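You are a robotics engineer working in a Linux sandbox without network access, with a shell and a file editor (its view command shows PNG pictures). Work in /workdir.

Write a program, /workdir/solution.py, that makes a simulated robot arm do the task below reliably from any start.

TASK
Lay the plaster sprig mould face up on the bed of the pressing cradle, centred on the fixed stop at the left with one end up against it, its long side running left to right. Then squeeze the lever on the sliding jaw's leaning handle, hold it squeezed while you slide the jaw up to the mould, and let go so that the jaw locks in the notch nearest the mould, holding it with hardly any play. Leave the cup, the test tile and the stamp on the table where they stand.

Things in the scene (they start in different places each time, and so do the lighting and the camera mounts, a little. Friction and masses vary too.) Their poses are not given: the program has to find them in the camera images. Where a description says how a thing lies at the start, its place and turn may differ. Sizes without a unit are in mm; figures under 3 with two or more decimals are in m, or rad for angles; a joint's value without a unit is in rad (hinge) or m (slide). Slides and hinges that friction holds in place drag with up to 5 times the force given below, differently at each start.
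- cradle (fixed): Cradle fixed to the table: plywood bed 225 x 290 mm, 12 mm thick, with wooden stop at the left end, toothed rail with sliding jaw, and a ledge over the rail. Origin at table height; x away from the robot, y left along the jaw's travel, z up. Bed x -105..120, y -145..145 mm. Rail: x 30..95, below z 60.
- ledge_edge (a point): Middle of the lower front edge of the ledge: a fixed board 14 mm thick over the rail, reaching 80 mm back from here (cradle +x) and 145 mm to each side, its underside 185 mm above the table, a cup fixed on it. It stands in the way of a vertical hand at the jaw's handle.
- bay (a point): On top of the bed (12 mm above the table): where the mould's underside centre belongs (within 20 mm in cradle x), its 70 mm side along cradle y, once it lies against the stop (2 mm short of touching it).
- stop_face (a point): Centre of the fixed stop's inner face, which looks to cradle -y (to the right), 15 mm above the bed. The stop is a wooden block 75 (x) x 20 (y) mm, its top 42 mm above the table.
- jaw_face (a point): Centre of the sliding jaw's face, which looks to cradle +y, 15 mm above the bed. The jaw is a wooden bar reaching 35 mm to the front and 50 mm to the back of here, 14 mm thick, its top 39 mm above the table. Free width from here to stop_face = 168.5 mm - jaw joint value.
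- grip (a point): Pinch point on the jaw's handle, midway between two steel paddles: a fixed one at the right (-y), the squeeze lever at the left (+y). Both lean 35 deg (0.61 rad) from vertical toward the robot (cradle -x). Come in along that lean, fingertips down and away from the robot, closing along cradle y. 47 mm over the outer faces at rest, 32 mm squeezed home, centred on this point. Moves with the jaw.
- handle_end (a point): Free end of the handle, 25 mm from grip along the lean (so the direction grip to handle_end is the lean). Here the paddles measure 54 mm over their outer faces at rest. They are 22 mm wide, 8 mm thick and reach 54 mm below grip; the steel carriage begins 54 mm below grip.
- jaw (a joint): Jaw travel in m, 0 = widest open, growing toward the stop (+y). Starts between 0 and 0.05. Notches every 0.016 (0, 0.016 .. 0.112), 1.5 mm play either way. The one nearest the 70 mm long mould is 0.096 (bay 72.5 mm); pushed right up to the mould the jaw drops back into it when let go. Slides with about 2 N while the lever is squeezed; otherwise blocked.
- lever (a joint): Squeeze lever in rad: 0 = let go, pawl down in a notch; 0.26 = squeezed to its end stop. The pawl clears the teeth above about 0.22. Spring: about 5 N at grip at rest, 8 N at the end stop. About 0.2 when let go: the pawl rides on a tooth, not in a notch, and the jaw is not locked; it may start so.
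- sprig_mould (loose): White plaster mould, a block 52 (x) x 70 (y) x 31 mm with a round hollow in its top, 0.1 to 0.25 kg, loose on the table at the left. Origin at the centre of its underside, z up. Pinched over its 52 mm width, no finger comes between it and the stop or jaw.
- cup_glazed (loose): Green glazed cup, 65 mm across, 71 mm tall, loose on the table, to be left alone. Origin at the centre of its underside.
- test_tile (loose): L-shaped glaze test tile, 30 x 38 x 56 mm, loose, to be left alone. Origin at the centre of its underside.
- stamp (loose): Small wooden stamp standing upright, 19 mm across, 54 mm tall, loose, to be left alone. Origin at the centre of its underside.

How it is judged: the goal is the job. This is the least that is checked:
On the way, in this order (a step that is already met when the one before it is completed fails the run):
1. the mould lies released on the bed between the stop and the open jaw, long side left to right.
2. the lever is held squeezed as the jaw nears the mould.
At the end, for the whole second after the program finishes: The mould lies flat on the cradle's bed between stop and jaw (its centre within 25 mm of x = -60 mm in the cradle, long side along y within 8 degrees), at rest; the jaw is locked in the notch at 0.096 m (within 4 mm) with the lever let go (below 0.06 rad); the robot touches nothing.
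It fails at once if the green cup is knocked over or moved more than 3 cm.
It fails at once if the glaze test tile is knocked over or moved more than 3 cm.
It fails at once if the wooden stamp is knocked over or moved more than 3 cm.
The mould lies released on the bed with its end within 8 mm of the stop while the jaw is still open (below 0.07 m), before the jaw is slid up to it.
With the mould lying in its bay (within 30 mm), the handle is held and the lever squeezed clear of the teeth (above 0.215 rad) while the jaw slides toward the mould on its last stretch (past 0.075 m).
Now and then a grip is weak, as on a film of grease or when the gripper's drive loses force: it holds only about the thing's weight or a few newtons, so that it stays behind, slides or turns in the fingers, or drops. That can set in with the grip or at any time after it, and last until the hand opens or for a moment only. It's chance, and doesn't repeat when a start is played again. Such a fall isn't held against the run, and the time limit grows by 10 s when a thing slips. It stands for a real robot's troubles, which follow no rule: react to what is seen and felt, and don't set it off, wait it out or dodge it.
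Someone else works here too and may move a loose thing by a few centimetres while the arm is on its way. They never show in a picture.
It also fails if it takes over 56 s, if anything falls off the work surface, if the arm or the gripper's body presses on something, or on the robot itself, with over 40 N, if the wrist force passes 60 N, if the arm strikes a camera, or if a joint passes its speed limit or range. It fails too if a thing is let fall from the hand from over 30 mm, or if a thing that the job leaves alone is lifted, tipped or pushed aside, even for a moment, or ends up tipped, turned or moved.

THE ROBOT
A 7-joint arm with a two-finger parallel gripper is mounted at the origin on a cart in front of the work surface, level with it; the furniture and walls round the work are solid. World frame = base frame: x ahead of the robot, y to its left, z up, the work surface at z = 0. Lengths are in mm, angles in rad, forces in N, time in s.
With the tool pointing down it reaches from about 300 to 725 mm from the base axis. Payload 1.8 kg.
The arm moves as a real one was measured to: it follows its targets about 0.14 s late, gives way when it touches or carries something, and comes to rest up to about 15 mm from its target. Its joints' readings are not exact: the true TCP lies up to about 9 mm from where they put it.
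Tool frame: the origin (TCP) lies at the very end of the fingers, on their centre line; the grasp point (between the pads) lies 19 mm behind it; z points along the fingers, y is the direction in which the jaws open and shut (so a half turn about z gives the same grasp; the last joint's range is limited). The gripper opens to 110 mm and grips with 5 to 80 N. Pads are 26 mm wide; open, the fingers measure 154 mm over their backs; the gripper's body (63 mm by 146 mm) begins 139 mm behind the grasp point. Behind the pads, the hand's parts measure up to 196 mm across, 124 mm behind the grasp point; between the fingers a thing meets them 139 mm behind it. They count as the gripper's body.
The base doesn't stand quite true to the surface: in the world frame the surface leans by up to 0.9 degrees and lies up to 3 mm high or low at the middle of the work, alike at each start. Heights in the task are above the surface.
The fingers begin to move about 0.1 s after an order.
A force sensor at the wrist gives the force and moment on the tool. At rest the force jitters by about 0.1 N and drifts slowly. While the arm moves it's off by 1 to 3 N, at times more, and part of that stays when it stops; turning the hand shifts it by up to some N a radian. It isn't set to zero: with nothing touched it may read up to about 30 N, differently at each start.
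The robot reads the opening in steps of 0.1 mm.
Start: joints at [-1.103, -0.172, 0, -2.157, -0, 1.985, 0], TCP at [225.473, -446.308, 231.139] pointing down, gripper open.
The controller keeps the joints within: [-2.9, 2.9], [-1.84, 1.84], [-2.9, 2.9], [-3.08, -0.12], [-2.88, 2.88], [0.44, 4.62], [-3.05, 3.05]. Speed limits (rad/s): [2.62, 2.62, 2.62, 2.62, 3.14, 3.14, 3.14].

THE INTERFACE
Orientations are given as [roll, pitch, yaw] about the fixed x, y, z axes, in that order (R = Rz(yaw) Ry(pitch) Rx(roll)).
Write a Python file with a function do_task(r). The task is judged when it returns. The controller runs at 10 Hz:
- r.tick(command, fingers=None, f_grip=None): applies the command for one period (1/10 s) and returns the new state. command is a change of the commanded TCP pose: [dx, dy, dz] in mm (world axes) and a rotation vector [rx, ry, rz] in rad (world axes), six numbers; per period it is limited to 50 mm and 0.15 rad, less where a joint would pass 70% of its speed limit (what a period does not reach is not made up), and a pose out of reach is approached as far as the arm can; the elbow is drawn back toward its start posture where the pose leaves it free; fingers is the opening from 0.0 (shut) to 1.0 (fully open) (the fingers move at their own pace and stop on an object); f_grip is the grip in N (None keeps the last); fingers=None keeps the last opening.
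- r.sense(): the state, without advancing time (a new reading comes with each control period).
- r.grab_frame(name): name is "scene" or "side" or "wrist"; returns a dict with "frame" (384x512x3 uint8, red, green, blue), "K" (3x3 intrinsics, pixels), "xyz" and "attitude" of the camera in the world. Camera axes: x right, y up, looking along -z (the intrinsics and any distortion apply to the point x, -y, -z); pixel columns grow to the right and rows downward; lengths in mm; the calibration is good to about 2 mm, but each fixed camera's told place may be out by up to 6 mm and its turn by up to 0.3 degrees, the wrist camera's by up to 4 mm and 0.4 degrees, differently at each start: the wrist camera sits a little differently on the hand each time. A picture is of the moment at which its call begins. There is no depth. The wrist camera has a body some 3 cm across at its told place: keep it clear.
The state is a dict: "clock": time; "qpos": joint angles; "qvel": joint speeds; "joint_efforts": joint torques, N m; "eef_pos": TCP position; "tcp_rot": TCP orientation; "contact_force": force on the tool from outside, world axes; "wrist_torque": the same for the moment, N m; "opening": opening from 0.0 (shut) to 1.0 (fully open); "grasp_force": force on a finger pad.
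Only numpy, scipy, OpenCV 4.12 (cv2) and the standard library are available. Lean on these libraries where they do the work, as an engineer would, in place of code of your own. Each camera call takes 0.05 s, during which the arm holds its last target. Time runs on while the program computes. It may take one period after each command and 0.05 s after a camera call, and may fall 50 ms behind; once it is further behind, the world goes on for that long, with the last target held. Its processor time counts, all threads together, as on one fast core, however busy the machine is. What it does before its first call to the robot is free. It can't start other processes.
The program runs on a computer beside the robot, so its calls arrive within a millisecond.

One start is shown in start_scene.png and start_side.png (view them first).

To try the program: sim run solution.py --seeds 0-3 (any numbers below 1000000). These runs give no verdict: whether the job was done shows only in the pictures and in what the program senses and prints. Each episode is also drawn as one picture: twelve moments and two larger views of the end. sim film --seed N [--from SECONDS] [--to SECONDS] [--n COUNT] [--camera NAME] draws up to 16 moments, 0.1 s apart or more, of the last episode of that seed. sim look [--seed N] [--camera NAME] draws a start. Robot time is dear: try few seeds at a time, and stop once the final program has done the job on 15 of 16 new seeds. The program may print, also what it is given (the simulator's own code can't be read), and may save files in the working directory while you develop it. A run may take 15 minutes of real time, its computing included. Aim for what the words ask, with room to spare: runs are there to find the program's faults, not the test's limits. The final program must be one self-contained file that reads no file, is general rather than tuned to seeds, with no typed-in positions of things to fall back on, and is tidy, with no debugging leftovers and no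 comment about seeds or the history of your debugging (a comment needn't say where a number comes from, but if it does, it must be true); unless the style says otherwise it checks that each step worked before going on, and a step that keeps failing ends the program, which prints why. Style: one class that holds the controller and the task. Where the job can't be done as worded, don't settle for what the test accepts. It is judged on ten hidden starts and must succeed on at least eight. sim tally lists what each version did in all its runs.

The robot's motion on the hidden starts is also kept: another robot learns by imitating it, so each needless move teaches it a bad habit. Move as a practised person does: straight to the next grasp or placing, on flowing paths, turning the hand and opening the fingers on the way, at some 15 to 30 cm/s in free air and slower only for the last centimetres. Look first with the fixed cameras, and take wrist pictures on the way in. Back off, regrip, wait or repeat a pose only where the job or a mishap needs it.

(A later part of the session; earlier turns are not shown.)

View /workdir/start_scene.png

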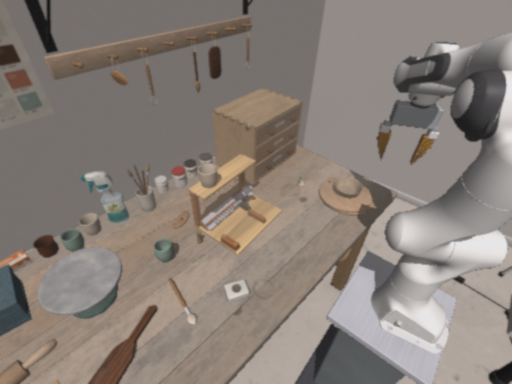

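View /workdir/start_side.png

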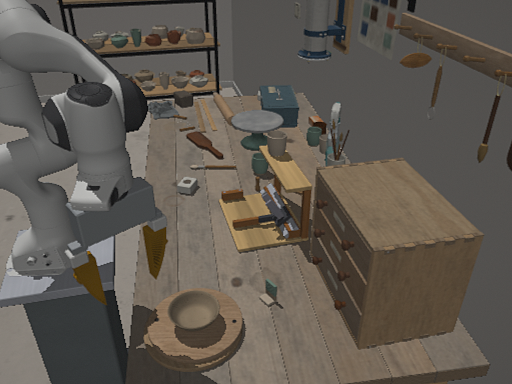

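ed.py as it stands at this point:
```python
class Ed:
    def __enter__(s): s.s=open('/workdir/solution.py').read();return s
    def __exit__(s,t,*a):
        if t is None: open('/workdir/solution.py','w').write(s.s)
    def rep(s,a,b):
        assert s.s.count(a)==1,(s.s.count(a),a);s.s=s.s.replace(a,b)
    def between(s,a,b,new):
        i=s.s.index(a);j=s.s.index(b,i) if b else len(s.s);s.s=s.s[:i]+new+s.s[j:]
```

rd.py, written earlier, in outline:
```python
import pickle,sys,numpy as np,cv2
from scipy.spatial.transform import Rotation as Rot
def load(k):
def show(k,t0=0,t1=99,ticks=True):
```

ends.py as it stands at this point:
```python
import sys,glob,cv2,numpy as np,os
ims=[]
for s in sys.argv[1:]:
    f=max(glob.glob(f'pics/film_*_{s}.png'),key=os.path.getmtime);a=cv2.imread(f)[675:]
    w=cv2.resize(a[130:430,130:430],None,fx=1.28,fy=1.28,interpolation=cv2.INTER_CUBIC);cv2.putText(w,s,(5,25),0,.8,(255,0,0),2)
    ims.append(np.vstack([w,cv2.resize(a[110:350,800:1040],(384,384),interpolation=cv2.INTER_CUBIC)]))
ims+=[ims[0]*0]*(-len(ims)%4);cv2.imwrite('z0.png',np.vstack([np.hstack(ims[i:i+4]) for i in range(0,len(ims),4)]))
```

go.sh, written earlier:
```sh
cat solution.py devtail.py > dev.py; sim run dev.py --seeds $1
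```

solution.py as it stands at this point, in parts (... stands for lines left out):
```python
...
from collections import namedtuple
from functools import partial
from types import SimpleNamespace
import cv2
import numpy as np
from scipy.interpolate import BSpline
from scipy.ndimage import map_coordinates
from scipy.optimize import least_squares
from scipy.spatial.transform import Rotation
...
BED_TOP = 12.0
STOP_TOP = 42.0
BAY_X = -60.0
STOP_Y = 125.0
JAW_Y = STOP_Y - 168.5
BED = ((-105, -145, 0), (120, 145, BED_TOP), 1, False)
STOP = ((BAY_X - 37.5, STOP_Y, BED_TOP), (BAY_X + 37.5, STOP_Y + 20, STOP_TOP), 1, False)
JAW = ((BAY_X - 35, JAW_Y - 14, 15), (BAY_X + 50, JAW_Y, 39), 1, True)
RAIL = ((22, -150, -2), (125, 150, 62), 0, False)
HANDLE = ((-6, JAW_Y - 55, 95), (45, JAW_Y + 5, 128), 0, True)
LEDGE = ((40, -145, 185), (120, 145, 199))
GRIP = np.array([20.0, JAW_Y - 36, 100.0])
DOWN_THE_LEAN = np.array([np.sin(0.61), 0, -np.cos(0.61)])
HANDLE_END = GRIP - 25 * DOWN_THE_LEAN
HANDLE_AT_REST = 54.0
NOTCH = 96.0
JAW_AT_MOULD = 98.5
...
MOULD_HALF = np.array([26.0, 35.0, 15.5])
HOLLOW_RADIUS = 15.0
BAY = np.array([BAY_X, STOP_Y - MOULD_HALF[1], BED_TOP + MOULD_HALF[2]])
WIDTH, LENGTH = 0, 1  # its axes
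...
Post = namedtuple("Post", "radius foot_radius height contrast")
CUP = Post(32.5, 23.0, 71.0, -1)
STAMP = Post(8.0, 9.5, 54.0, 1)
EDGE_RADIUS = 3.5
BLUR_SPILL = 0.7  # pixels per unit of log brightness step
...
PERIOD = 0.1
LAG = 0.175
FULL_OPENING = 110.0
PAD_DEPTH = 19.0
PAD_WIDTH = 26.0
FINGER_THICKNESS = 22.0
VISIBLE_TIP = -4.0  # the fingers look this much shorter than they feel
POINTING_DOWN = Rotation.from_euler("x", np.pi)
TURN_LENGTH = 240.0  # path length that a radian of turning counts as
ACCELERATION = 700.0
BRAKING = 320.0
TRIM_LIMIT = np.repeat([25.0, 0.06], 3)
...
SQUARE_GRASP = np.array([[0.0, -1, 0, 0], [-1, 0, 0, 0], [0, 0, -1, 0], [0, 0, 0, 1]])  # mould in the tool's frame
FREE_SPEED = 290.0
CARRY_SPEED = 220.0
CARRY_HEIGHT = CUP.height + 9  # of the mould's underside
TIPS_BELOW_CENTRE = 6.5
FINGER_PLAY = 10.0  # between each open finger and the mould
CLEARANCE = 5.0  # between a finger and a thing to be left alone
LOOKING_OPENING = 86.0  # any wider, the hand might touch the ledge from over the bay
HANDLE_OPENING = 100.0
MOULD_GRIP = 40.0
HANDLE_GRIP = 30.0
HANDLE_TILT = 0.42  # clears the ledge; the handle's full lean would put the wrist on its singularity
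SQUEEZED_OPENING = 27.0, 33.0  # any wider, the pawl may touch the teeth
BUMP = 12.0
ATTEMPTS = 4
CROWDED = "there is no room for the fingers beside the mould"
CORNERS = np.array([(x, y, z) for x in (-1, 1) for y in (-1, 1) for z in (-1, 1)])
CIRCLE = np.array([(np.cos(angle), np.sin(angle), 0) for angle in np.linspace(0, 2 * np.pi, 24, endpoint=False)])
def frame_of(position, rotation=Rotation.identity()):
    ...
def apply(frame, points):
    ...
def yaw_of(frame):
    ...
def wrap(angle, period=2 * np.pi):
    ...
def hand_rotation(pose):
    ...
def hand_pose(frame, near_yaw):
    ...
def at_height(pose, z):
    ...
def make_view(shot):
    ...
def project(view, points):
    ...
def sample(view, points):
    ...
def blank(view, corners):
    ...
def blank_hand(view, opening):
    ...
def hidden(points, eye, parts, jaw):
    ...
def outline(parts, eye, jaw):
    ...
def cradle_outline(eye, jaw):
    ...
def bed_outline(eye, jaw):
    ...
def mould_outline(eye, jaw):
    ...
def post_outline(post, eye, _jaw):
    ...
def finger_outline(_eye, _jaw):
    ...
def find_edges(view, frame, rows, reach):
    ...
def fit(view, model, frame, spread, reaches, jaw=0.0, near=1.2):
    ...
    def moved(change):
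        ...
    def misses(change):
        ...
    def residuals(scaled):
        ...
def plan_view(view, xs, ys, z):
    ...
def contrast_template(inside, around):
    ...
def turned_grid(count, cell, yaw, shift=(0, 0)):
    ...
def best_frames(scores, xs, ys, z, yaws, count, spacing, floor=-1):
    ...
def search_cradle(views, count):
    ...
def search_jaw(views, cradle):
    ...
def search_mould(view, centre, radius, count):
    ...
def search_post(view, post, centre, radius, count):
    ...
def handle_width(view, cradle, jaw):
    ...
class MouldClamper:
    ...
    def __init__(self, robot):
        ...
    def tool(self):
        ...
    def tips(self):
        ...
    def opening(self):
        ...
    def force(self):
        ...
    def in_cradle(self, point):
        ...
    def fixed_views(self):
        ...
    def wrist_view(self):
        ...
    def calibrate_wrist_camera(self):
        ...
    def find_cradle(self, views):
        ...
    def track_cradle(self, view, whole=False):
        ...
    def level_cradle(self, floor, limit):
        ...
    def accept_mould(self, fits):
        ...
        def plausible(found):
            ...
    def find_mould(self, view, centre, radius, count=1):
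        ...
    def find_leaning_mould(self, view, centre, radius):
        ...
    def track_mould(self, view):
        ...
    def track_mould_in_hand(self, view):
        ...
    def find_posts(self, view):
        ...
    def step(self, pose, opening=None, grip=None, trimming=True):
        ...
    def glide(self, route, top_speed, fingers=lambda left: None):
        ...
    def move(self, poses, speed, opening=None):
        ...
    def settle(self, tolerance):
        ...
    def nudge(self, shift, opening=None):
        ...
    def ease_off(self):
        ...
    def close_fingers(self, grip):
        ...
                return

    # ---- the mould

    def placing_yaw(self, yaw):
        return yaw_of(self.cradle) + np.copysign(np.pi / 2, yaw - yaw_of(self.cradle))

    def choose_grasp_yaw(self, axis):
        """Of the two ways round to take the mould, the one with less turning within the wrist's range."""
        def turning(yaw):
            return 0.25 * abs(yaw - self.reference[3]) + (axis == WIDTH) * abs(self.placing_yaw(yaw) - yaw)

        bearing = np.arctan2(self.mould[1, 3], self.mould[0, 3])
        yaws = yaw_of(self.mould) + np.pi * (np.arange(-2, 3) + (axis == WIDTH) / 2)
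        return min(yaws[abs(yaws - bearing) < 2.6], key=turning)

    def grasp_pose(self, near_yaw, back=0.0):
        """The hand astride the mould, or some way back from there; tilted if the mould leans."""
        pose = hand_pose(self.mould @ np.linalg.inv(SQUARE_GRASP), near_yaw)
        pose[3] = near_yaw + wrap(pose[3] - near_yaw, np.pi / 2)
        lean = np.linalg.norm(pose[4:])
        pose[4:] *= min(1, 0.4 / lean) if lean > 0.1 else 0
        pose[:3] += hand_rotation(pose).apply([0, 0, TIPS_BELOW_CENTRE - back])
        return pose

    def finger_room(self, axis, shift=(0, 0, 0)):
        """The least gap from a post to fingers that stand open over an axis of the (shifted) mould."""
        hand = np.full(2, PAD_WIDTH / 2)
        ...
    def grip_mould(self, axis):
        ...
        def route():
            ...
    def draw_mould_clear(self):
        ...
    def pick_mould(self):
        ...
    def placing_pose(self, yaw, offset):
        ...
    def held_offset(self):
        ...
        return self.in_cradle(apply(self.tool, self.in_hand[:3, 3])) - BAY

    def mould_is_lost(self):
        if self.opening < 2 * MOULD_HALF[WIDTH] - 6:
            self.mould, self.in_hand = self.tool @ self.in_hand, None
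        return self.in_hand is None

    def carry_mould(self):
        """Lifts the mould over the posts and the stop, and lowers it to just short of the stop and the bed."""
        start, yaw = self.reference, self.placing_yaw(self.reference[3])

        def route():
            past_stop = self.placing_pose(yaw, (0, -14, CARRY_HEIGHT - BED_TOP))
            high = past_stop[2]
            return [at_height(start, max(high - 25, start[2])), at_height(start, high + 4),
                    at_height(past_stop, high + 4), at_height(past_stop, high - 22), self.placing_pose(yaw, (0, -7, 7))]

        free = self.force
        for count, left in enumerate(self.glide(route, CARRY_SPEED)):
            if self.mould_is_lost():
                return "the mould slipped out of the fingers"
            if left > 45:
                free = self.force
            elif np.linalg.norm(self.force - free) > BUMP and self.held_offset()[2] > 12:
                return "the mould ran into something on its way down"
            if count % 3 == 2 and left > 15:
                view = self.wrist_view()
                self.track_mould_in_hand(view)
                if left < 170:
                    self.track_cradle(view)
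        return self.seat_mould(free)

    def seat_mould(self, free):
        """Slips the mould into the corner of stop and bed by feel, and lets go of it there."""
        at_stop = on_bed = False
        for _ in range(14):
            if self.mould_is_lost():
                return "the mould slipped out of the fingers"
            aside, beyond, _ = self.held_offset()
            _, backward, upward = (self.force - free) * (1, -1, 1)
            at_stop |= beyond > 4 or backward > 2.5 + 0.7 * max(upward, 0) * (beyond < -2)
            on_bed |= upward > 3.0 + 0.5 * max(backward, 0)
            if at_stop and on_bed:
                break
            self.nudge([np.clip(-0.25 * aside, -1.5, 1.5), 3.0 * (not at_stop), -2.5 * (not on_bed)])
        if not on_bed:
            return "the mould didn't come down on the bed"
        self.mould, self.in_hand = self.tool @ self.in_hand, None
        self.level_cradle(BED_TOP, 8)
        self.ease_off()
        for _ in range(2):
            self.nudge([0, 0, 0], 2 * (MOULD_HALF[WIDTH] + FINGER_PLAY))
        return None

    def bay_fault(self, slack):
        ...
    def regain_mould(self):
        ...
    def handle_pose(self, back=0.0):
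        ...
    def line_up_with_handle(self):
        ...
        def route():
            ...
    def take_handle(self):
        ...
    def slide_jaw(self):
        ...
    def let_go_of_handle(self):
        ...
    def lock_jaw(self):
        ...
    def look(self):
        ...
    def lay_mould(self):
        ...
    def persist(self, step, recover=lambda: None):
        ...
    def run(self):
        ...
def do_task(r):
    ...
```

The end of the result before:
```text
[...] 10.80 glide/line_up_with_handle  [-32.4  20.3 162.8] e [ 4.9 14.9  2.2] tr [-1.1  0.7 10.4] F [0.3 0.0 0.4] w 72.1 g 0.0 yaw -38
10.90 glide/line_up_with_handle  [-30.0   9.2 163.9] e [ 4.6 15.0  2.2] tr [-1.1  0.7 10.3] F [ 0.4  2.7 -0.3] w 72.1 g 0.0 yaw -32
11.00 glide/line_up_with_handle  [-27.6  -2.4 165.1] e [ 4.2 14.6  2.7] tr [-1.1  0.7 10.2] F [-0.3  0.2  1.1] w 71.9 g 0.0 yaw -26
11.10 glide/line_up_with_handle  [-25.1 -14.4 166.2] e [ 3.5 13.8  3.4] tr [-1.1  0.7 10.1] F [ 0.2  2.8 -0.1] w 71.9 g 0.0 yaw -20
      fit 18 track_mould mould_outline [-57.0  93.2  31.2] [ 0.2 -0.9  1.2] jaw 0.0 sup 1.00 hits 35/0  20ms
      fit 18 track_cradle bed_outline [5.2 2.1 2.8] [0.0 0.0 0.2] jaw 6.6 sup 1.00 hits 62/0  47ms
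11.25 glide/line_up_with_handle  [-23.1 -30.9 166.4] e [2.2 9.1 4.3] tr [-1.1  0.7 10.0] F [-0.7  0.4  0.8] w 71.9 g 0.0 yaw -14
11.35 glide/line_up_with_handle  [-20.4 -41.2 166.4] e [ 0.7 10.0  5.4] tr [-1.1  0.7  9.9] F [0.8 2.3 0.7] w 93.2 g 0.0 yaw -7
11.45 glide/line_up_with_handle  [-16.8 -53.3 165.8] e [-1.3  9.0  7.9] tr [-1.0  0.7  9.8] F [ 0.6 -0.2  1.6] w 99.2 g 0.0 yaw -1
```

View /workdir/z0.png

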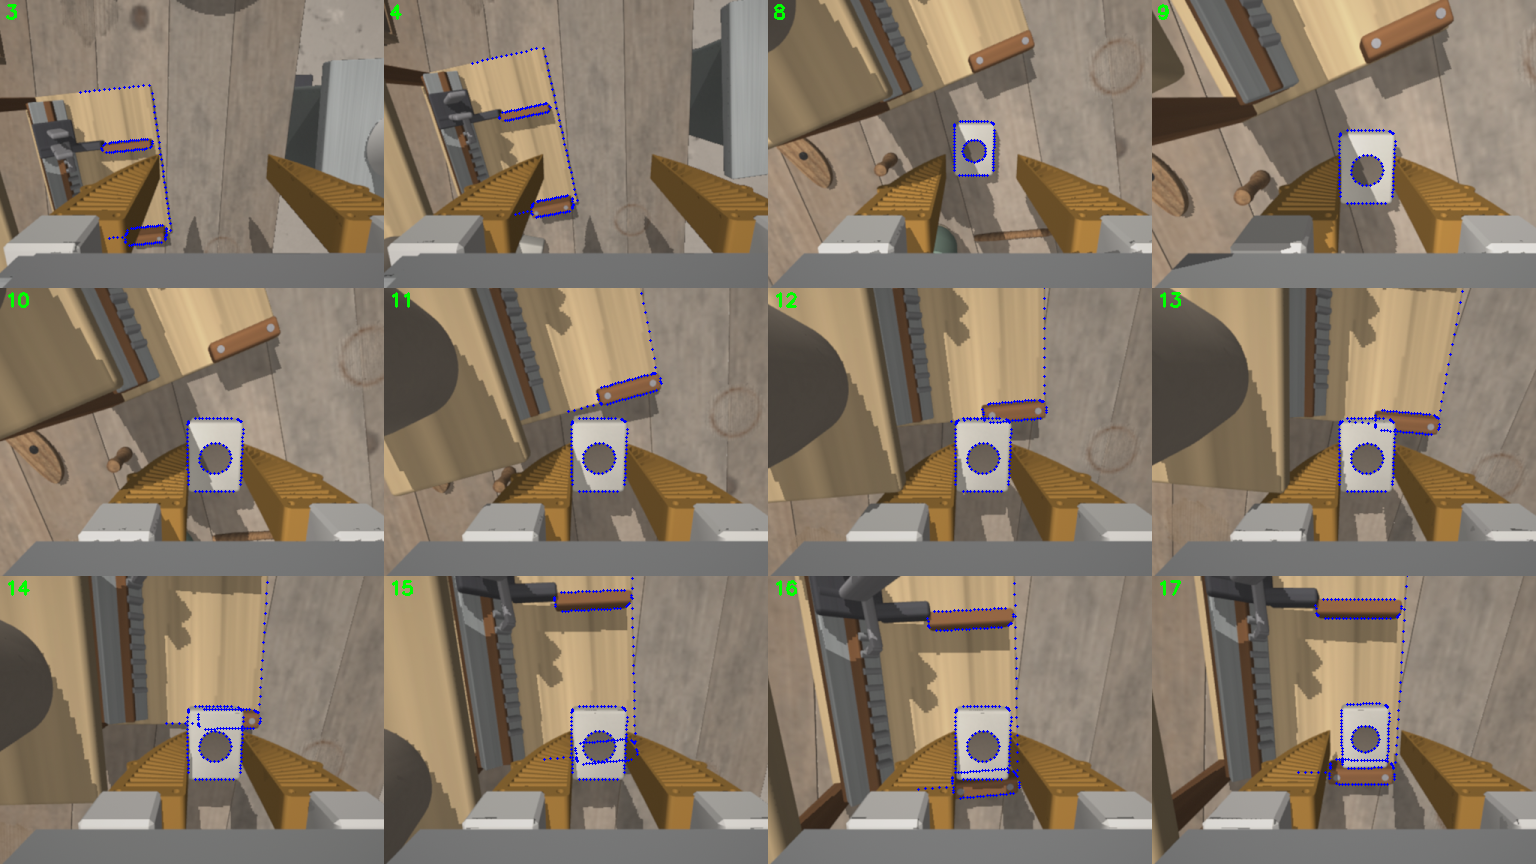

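```bash
cd /workdir && cat > e8.py <<'E'
from ed import Ed
with Ed() as e:
    e.between('    def choose_grasp_yaw','    def grasp_pose','''    def choose_grasp_yaw(self, axis):
        """Of the two ways round to take the mould, the one with less turning within the wrist's range.

        A way that brings the wrist camera near the end of the ledge comes last.
        """
        def cost(yaw):
            camera = hand_rotation((0, 0, 0, yaw, 0, 0)).apply(np.linalg.inv(self.mount)[:3, 3])
            x, y, _ = self.in_cradle(self.mould[:3, 3] + camera)
            near_ledge = np.hypot(max(LEDGE[0][0] - x, 0), max(y - LEDGE[1][1], 0)) < 50
            return near_ledge, 0.25 * abs(yaw - self.reference[3]) + (axis == WIDTH) * abs(self.placing_yaw(yaw) - yaw)

        bearing = np.arctan2(self.mould[1, 3], self.mould[0, 3])
        yaws = yaw_of(self.mould) + np.pi * (np.arange(-2, 3) + (axis == WIDTH) / 2)
        return min(yaws[abs(yaws - bearing) < 2.6], key=cost)

''')
    e.between('    def carry_mould','            if count % 3 == 2','''    def carry_mould(self):
        """Lifts the mould over the posts and the stop, and lowers it to just short of the stop and the bed.

        From further back than the bay it first comes forward, so that the hand passes in front of the ledge.
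        """
        start, yaw = self.reference, self.placing_yaw(self.reference[3])
        behind, left_of_bay, _ = self.held_offset()
        stations = [min(left_of_bay, 150), -14] if behind > 5 and left_of_bay > 60 else [-14]

        def route():
            way = [self.placing_pose(yaw, (0, y, CARRY_HEIGHT - BED_TOP + 4)) for y in stations]
            high = way[-1][2]
            return [at_height(start, max(high - 29, start[2])), at_height(start, high), *way,
                    at_height(way[-1], high - 26), self.placing_pose(yaw, (0, -7, 7))]

        free = self.force
        for count, left in enumerate(self.glide(route, CARRY_SPEED)):
            if self.mould_is_lost():
                return "the mould slipped out of the fingers"
            if np.linalg.norm(self.force - free) > BUMP and count > 3 and (left > 45 or self.held_offset()[2] > 12):
                return "the hand or the mould ran into something on the way to the bay"
            if left > 45:
                free += 0.4 * (self.force - free)
''')
    e.rep('for _ in range(14):','for _ in range(20):')
E
python3 e8.py; awk 'length>120' solution.py; python3 - <<'E'
import rd,numpy as np,solution as S
for k in (1,2,3,5,6,9,10,11,13,14):
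    T=rd.load(k)['ticks'];c=[t for t in T if 'glide/carry' in t['who']]
    free=c[0]['contact_force'].copy();m=[]
    for t in c[1:-5]:
        m.append(np.linalg.norm(t['contact_force']-free));free+=.4*(t['contact_force']-free)
    print(k,'%.1f'%max(m[3:]),np.array(m[:14]))
print(np.linalg.inv(T[0]['mount'])[:3,3])
E
sh go.sh 311; python3 rd.py 15 4.6 8.6 | grep -v fit
```

```text
1 3.1 [4.5 3.3 0.9 1.5 3.1 2.6 1.9 2.1 2.2 1.8 2.4 1.5 1.3 0.8]
2 2.5 [4.3 3.9 1.3 1.9 2.0 2.1 1.2 1.3 2.0 2.4 1.6 2.5 1.3 1.4]
3 3.7 [3.8 3.8 2.2 1.1 3.7 1.7 1.3 1.6 3.0 0.8 1.2 0.5 0.9 1.7]
5 2.4 [0.9 2.5 2.0 1.9 2.4 1.5 0.4 1.1 1.4 0.7]
6 3.1 [3.4 2.7 1.4 2.6 1.9 3.1 1.3 1.9 0.9 1.2 1.2 1.7 0.8 1.1]
9 3.6 [3.6 3.1 1.7 1.0 2.2 1.2 3.6 0.4 2.6 1.2 2.8 1.6 1.0 2.1]
10 3.3 [3.5 3.4 2.7 1.5 3.3 1.9 1.4 1.8 1.7 3.3 1.7 2.0 2.0 1.4]
11 3.0 [4.3 3.1 2.1 3.0 1.4 2.9 0.4 0.7 1.6 1.8 2.5 2.1]
13 3.4 [3.5 2.0 2.4 2.9 1.6 2.3 1.3 3.4 2.4 2.8 1.6 2.7 1.9 2.0]
14 27.6 [ 3.1  2.9  0.8  2.0  2.4  1.6  2.6  3.2  4.1 13.8 15.4 17.9 15.6 13.2]
[  73.1  -19.3 -222.5]
seed 311: ran (15.9 s)
  peaks (forces smoothed over 0.04 s; joint_speed as a share of its limit): {'wrist_N': 14.09, 'joint_speed': 0.28}
  printed:
    /workdir/runs/r015.pkl
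    The mould is clamped.
seed 311 drawn, picture: /workdir/pics/film_64_311.png
1 run
4.65 glide/grip_mould           [ 17.9 239.9  31.5] e [-0.1  1.3 11.2] tr [ 1.1 -0.9  3.8] F [-0.1  0.4 -0.6] w 72.1 g 0.0 yaw 70
4.75 glide/grip_mould           [ 17.9 239.6  24.8] e [-0.1  1.1  9.4] tr [ 1.2 -1.4  5.0] F [-0.1  0.0 -0.8] w 72.1 g 0.0 yaw 70
4.85 glide/grip_mould           [ 17.9 239.5  20.4] e [-0.1  1.0  6.6] tr [ 1.2 -1.7  5.3] F [-0.3  0.1 -0.7] w 72.1 g 0.0 yaw 70
4.95 settle/grip_mould          [ 18.0 239.3  18.3] e [-0.1  0.7  4.5] tr [ 1.2 -2.1  4.8] F [-0.2  0.3 -0.2] w 72.1 g 0.0 yaw 70
5.05 settle/grip_mould          [ 18.5 238.8  17.7] e [0.5 0.2 3.8] tr [ 1.2 -2.3  3.6] F [ 0.2 -0.2  0.2] w 72.1 g 0.0 yaw 70
5.15 close_fingers/grip_mould   [ 19.3 238.0  17.3] e [ 1.3 -0.6  3.4] tr [ 1.1 -2.4  2.3] F [0.2 0.2 0.5] w 72.1 g 0.0 yaw 70
5.25 close_fingers/grip_mould   [ 19.9 237.0  16.6] e [ 1.9 -1.6  2.8] tr [ 1.1 -2.4  2.3] F [ 0.2 -1.1  6.2] w 49.5 g 40.0 yaw 70
5.35 close_fingers/grip_mould   [ 20.2 236.7  16.6] e [ 2.2 -1.9  2.7] tr [ 1.1 -2.4  2.3] F [-1.0  0.0  5.2] w 49.5 g 40.0 yaw 70
5.45 glide/carry_mould          [ 20.3 236.7  16.7] e [ 2.3 -1.9 -4.1] tr [ 1.1 -2.4  2.3] F [-0.6  0.5  1.9] w 49.5 g 40.0 yaw 70
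5.55 glide/carry_mould          [ 20.4 236.8  17.1] e [  2.4  -1.8 -17.8] tr [ 0.3 -1.8  1.3] F [ 0.1 -0.1 -2.9] w 49.5 g 40.0 yaw 70
5.65 glide/carry_mould          [ 20.6 236.7  19.7] e [  2.6  -1.8 -36.1] tr [-0.2 -1.2  1.0] F [-0.1  1.1 -4.7] w 49.5 g 40.0 yaw 70
5.80 glide/carry_mould          [ 20.8 235.4  35.8] e [  2.7  -3.0 -42.1] tr [-0.4 -0.9  1.4] F [-0.2  0.1 -2.9] w 49.5 g 40.0 yaw 70
5.90 glide/carry_mould          [ 21.0 235.0  53.4] e [  8.3  -3.3 -41.9] tr [-0.5 -0.6  2.3] F [ 0.5 -0.6 -3.7] w 49.5 g 40.0 yaw 72
6.00 glide/carry_mould          [ 19.6 235.5  73.6] e [ 19.7  -2.5 -25.9] tr [-0.6 -0.3  3.1] F [ 0.5 -0.2 -1.6] w 49.5 g 40.0 yaw 76
6.15 glide/carry_mould          [ 13.6 237.8  95.4] e [26.7  0.1 -5.3] tr [-0.7 -0.0  3.7] F [ 1.3  0.4 -1.5] w 49.5 g 40.0 yaw 80
6.25 glide/carry_mould          [  4.3 238.4  99.2] e [30.5  2.5 -1.4] tr [-1.2 -0.0  3.9] F [ 0.8  0.2 -2.3] w 49.5 g 40.0 yaw 84
6.35 glide/carry_mould          [ -9.8 237.0  97.6] e [28.3  9.9 -3.0] tr [-1.7 -0.1  3.9] F [ 1.2  0.2 -2.4] w 49.5 g 40.0 yaw 88
6.50 glide/carry_mould          [-29.0 230.2  93.6] e [17.5 19.8 -7.0] tr [-1.8 -0.0  4.1] F [ 0.1  0.2 -2.6] w 49.5 g 40.0 yaw 91
6.60 glide/carry_mould          [-38.0 220.9  92.5] e [13.0 31.1 -8.1] tr [-1.9 -0.1  4.5] F [ 0.4  2.6 -3.8] w 49.5 g 40.0 yaw 92
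6.70 glide/carry_mould          [-43.8 204.0  92.6] e [ 9.0 36.0 -7.9] tr [-1.9 -0.2  5.0] F [-1.0 -0.1 -1.6] w 49.5 g 40.0 yaw 93
6.85 glide/carry_mould          [-47.3 171.3  94.5] e [ 5.7 25.2 -6.0] tr [-1.8 -0.1  5.5] F [-0.8 -0.8 -1.9] w 49.5 g 40.0 yaw 93
6.95 glide/carry_mould          [-48.0 151.1  95.8] e [ 5.1 27.0 -4.1] tr [-1.8  0.1  5.9] F [ 0.1  0.3 -1.1] w 49.5 g 40.0 yaw 93
7.05 glide/carry_mould          [-48.2 130.3  96.0] e [ 4.9 28.2 -2.0] tr [-1.8  0.4  6.2] F [ 1.1  0.8 -1.6] w 49.5 g 40.0 yaw 93
7.20 glide/carry_mould          [-48.7 101.0  94.5] e [ 4.4 20.1  2.0] tr [-1.8  1.0  6.5] F [ 1.6 -0.5 -1.1] w 49.5 g 40.0 yaw 93
7.30 glide/carry_mould          [-48.8  85.9  91.0] e [ 4.4  7.6 16.6] tr [-1.8  1.2  6.7] F [ 0.5 -1.0 -2.2] w 49.5 g 40.0 yaw 93
7.40 glide/carry_mould          [-50.0  76.6  83.2] e [ 3.1 -3.6 23.4] tr [-1.9  1.5  7.1] F [ 0.4 -1.0 -1.9] w 49.5 g 40.0 yaw 93
7.55 glide/carry_mould          [-55.5  75.5  67.2] e [-1.9 -6.8 17.5] tr [-2.3  2.1  8.0] F [-1.3  0.6 -2.7] w 49.5 g 40.0 yaw 93
7.65 glide/carry_mould          [-57.7  77.5  57.8] e [-4.1 -6.0 15.3] tr [-1.5  3.2  6.9] F [-0.7 -0.3 -3.5] w 49.5 g 40.0 yaw 93
7.75 glide/carry_mould          [-57.9  79.9  49.7] e [-4.3 -4.5 12.2] tr [-0.1  4.4  5.9] F [ 0.6 -0.2 -3.4] w 49.5 g 40.0 yaw 93
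7.85 glide/carry_mould          [-57.2  81.9  42.9] e [-3.6 -2.8  7.1] tr [1.4 5.3 5.3] F [ 0.6  0.2 -2.1] w 49.5 g 40.0 yaw 93
7.95 nudge/seat_mould           [-56.8  83.1  37.7] e [-4.1 -4.6  4.4] tr [2.6 6.0 4.7] F [ 0.9 -0.4 -1.8] w 49.5 g 40.0 yaw 93
8.05 nudge/seat_mould           [-56.6  84.8  34.1] e [-4.6 -5.9  3.4] tr [2.6 6.0 4.7] F [ 0.3 -0.8 -2.6] w 49.5 g 40.0 yaw 93
8.15 nudge/seat_mould           [-56.4  87.4  31.6] e [-5.2 -6.3  3.4] tr [2.6 6.0 4.7] F [-0.7  0.1 -2.4] w 49.5 g 40.0 yaw 93
8.25 nudge/seat_mould           [-56.2  90.5  29.7] e [-5.7 -6.2  4.0] tr [2.6 6.0 4.7] F [-0.7 -0.9 -2.3] w 49.5 g 40.0 yaw 93
8.35 nudge/seat_mould           [-56.0  91.1  28.2] e [-6.1 -8.6  5.0] tr [2.6 6.0 4.7] F [-0.6 -2.8 -0.5] w 49.5 g 40.0 yaw 93
8.45 nudge/seat_mould           [-55.6  91.5  27.8] e [-6.3 -8.2  7.1] tr [2.6 6.0 4.7] F [-2.2 -4.2  2.6] w 49.5 g 40.0 yaw 93
8.55 nudge/seat_mould           [-55.6  91.5  27.7] e [-6.9 -8.2  9.5] tr [2.6 6.0 4.7] F [-2.2 -4.3  3.8] w 49.5 g 40.0 yaw 93
```

```bash
cd /workdir && python3 - <<'E'
from ed import Ed
old=open('v18.py').read();i=old.index('    def choose_grasp_yaw');j=old.index('    def grasp_pose')
with Ed() as e:
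    e.between('    def choose_grasp_yaw','    def grasp_pose',old[i:j])
E
diff v18.py solution.py; sim run solution.py --seeds 311 | grep -v -e drawn -e printed; sim run solution.py --seeds 400-406 | grep -v -e drawn -e printed; python3 ends.py 311 400 401 402 403 404 405 406
```

View /workdir/z0.png

```text
747c747,750
<         """Lifts the mould over the posts and the stop, and lowers it to just short of the stop and the bed."""
---
>         """Lifts the mould over the posts and the stop, and lowers it to just short of the stop and the bed.
> 
>         From further back than the bay it first comes forward, so that the hand passes in front of the ledge.
>         """
748a752,753
>         behind, left_of_bay, _ = self.held_offset()
>         stations = [min(left_of_bay, 150), -14] if behind > 5 and left_of_bay > 60 else [-14]
751,754c756,759
<             past_stop = self.placing_pose(yaw, (0, -14, CARRY_HEIGHT - BED_TOP))
<             high = past_stop[2]
<             return [at_height(start, max(high - 25, start[2])), at_height(start, high + 4),
<                     at_height(past_stop, high + 4), at_height(past_stop, high - 22), self.placing_pose(yaw, (0, -7, 7))]
---
>             way = [self.placing_pose(yaw, (0, y, CARRY_HEIGHT - BED_TOP + 4)) for y in stations]
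>             high = way[-1][2]
>             return [at_height(start, max(high - 29, start[2])), at_height(start, high), *way,
>                     at_height(way[-1], high - 26), self.placing_pose(yaw, (0, -7, 7))]
759a765,766
>             if np.linalg.norm(self.force - free) > BUMP and count > 3 and (left > 45 or self.held_offset()[2] > 12):
>                 return "the hand or the mould ran into something on the way to the bay"
761,763c768
<                 free = self.force
<             elif np.linalg.norm(self.force - free) > BUMP and self.held_offset()[2] > 12:
<                 return "the mould ran into something on its way down"
---
>                 free += 0.4 * (self.force - free)
774c779
<         for _ in range(14):
---
>         for _ in range(20):
seed 311: ran (15.37 s, 0.07 s of it while the program computed)
  peaks (forces smoothed over 0.04 s; joint_speed as a share of its limit): {'wrist_N': 13.74, 'joint_speed': 0.45}
    The mould is clamped.
1 run
seed 400: ran (15.05 s)
  peaks (forces smoothed over 0.04 s; joint_speed as a share of its limit): {'wrist_N': 8.24, 'joint_speed': 0.37}
    The mould is clamped.
seed 401: ran (15.4 s, 0.05 s of it while the program computed)
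  peaks (forces smoothed over 0.04 s; joint_speed as a share of its limit): {'wrist_N': 11.88, 'joint_speed': 0.48}; upsets: ['sprig_mould was moved 19 mm at 3.3 s']
    The mould is clamped.
seed 402: ran (15.17 s, 0.07 s of it while the program computed)
  peaks (forces smoothed over 0.04 s; joint_speed as a share of its limit): {'wrist_N': 7.63, 'joint_speed': 0.38}; upsets: ['sprig_mould was moved 20 mm at 2.8 s']
    The mould is clamped.
seed 403: ran (15.45 s, 0.1 s of it while the program computed)
  peaks (forces smoothed over 0.04 s; joint_speed as a share of its limit): {'wrist_N': 12.65, 'joint_speed': 0.44}; upsets: ['sprig_mould was moved 28 mm at 3.1 s']
    The mould is clamped.
seed 404: ran (16.06 s, 0.06 s of it while the program computed)
  peaks (forces smoothed over 0.04 s; joint_speed as a share of its limit): {'wrist_N': 24.07, 'joint_speed': 0.29}; upsets: ['sprig_mould was moved 27 mm at 3.1 s']
    The mould is clamped.
seed 405: ran (15.63 s, 0.08 s of it while the program computed)
  peaks (forces smoothed over 0.04 s; joint_speed as a share of its limit): {'wrist_N': 14.99, 'joint_speed': 0.28}
    The mould is clamped.
seed 406: ran (15.6 s, 0.05 s of it while the program computed)
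  peaks (forces smoothed over 0.04 s; joint_speed as a share of its limit): {'wrist_N': 8.5, 'joint_speed': 0.43}
    The mould is clamped.
7 run
```

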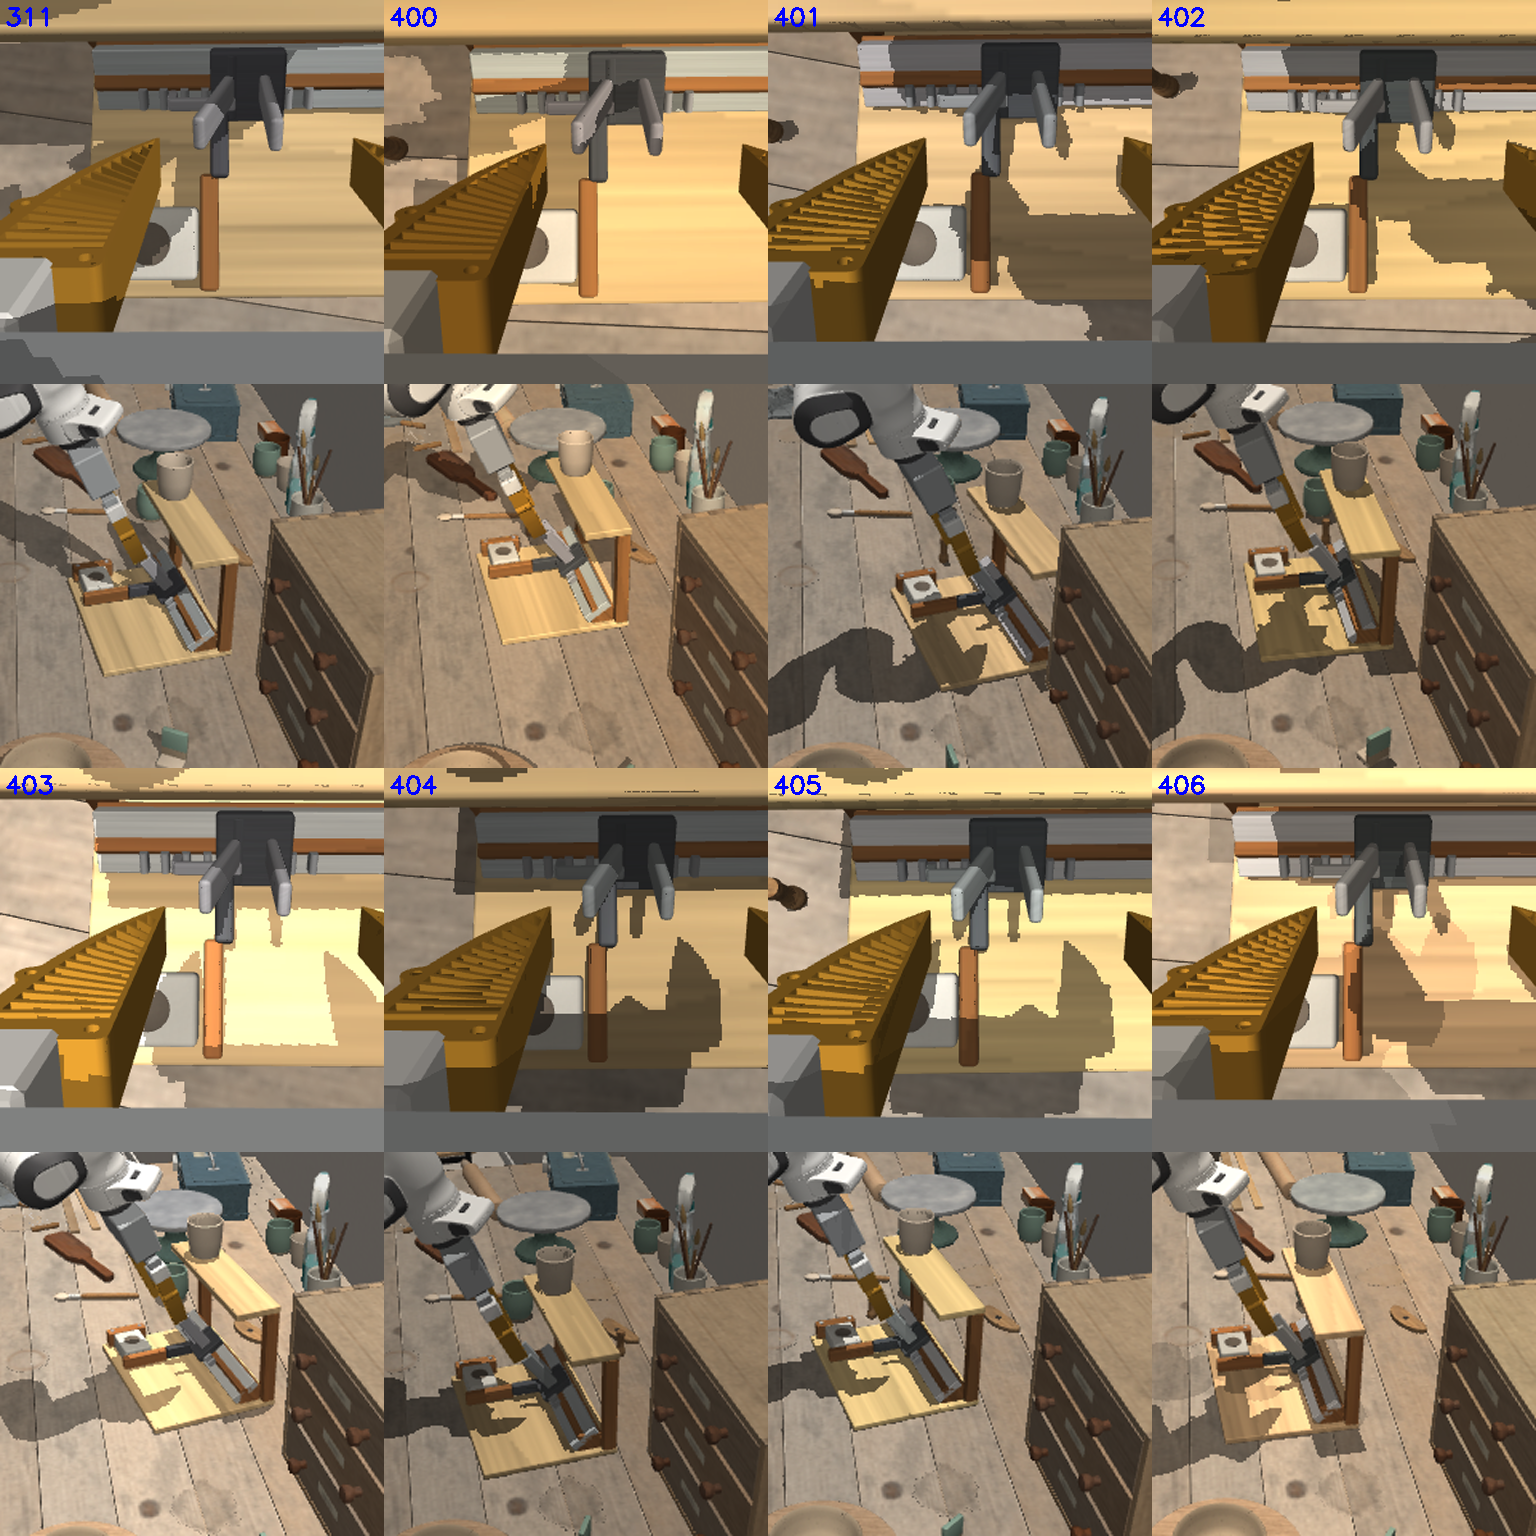

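```bash
cd /workdir && sim run solution.py --seeds 407-414 | grep -v -e drawn -e printed; python3 ends.py 407 408 409 410 411 412 413 414; sim tally | tail -4
```

View /workdir/z0.png

```text
seed 407: ran (14.81 s, 0.06 s of it while the program computed)
  peaks (forces smoothed over 0.04 s; joint_speed as a share of its limit): {'wrist_N': 13.2, 'joint_speed': 0.42}
    The mould is clamped.
seed 408: ran (16.05 s)
  peaks (forces smoothed over 0.04 s; joint_speed as a share of its limit): {'wrist_N': 8.58, 'joint_speed': 0.49}; upsets: ['sprig_mould was moved 26 mm at 2.8 s']
    The mould is clamped.
seed 409: ran (15.95 s)
  peaks (forces smoothed over 0.04 s; joint_speed as a share of its limit): {'wrist_N': 7.99, 'joint_speed': 0.37}
    The mould is clamped.
seed 410: ran (14.35 s)
  peaks (forces smoothed over 0.04 s; joint_speed as a share of its limit): {'wrist_N': 13.41, 'joint_speed': 0.42}
    The mould is clamped.
seed 411: ran (16.47 s, 0.07 s of it while the program computed)
  peaks (forces smoothed over 0.04 s; joint_speed as a share of its limit): {'wrist_N': 8.44, 'joint_speed': 0.31}; upsets: ['sprig_mould was moved 29 mm at 4.1 s']
    The mould is clamped.
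seed 412: ran (14.16 s, 0.06 s of it while the program computed)
  peaks (forces smoothed over 0.04 s; joint_speed as a share of its limit): {'wrist_N': 8.73, 'joint_speed': 0.37}
    The mould is clamped.
seed 413: ran (15.27 s, 0.12 s of it while the program computed)
  peaks (forces smoothed over 0.04 s; joint_speed as a share of its limit): {'wrist_N': 9.77, 'joint_speed': 0.38}; upsets: ['sprig_mould was moved 29 mm at 3.2 s']
    The mould is clamped.
seed 414: ran (15.01 s, 0.06 s of it while the program computed)
  peaks (forces smoothed over 0.04 s; joint_speed as a share of its limit): {'wrist_N': 14.91, 'joint_speed': 0.41}
    The mould is clamped.
8 run
version 18, solution.py: 15 runs, on seeds 300-314; peak wrist force 44 N, highest fall 0 mm, largest shift of a thing to be left alone 0 mm
version 19, dev.py: 1 runs, on seeds 311; peak wrist force 44 N, highest fall 0 mm, largest shift of a thing to be left alone 0 mm
version 20, dev.py: 1 runs, on seeds 311; peak wrist force 14 N, highest fall 0 mm, largest shift of a thing to be left alone 0 mm
version 21, solution.py as it stands: 16 runs, on seeds 311,400-414; peak wrist force 24 N, highest fall 0 mm, largest shift of a thing to be left alone 0 mm
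```

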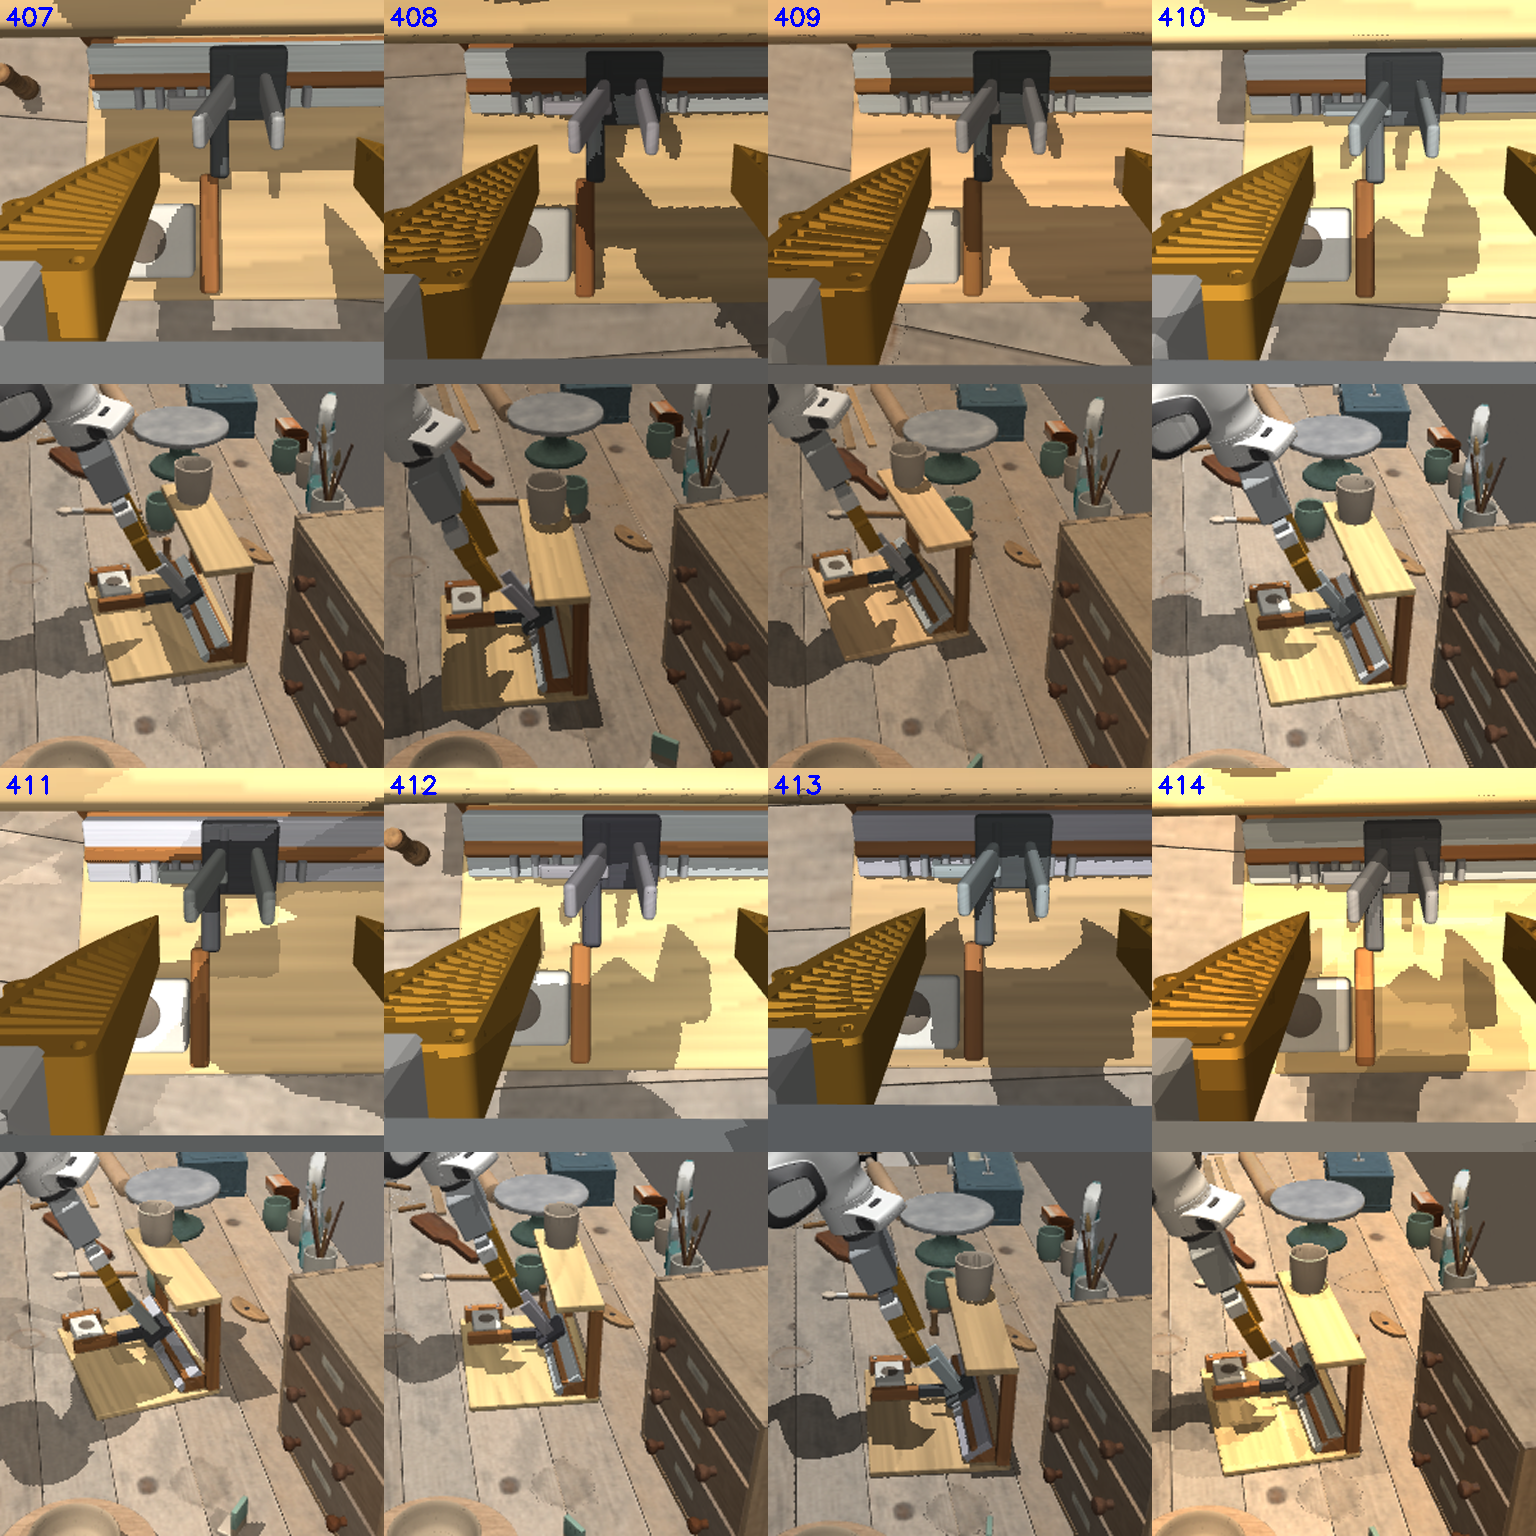

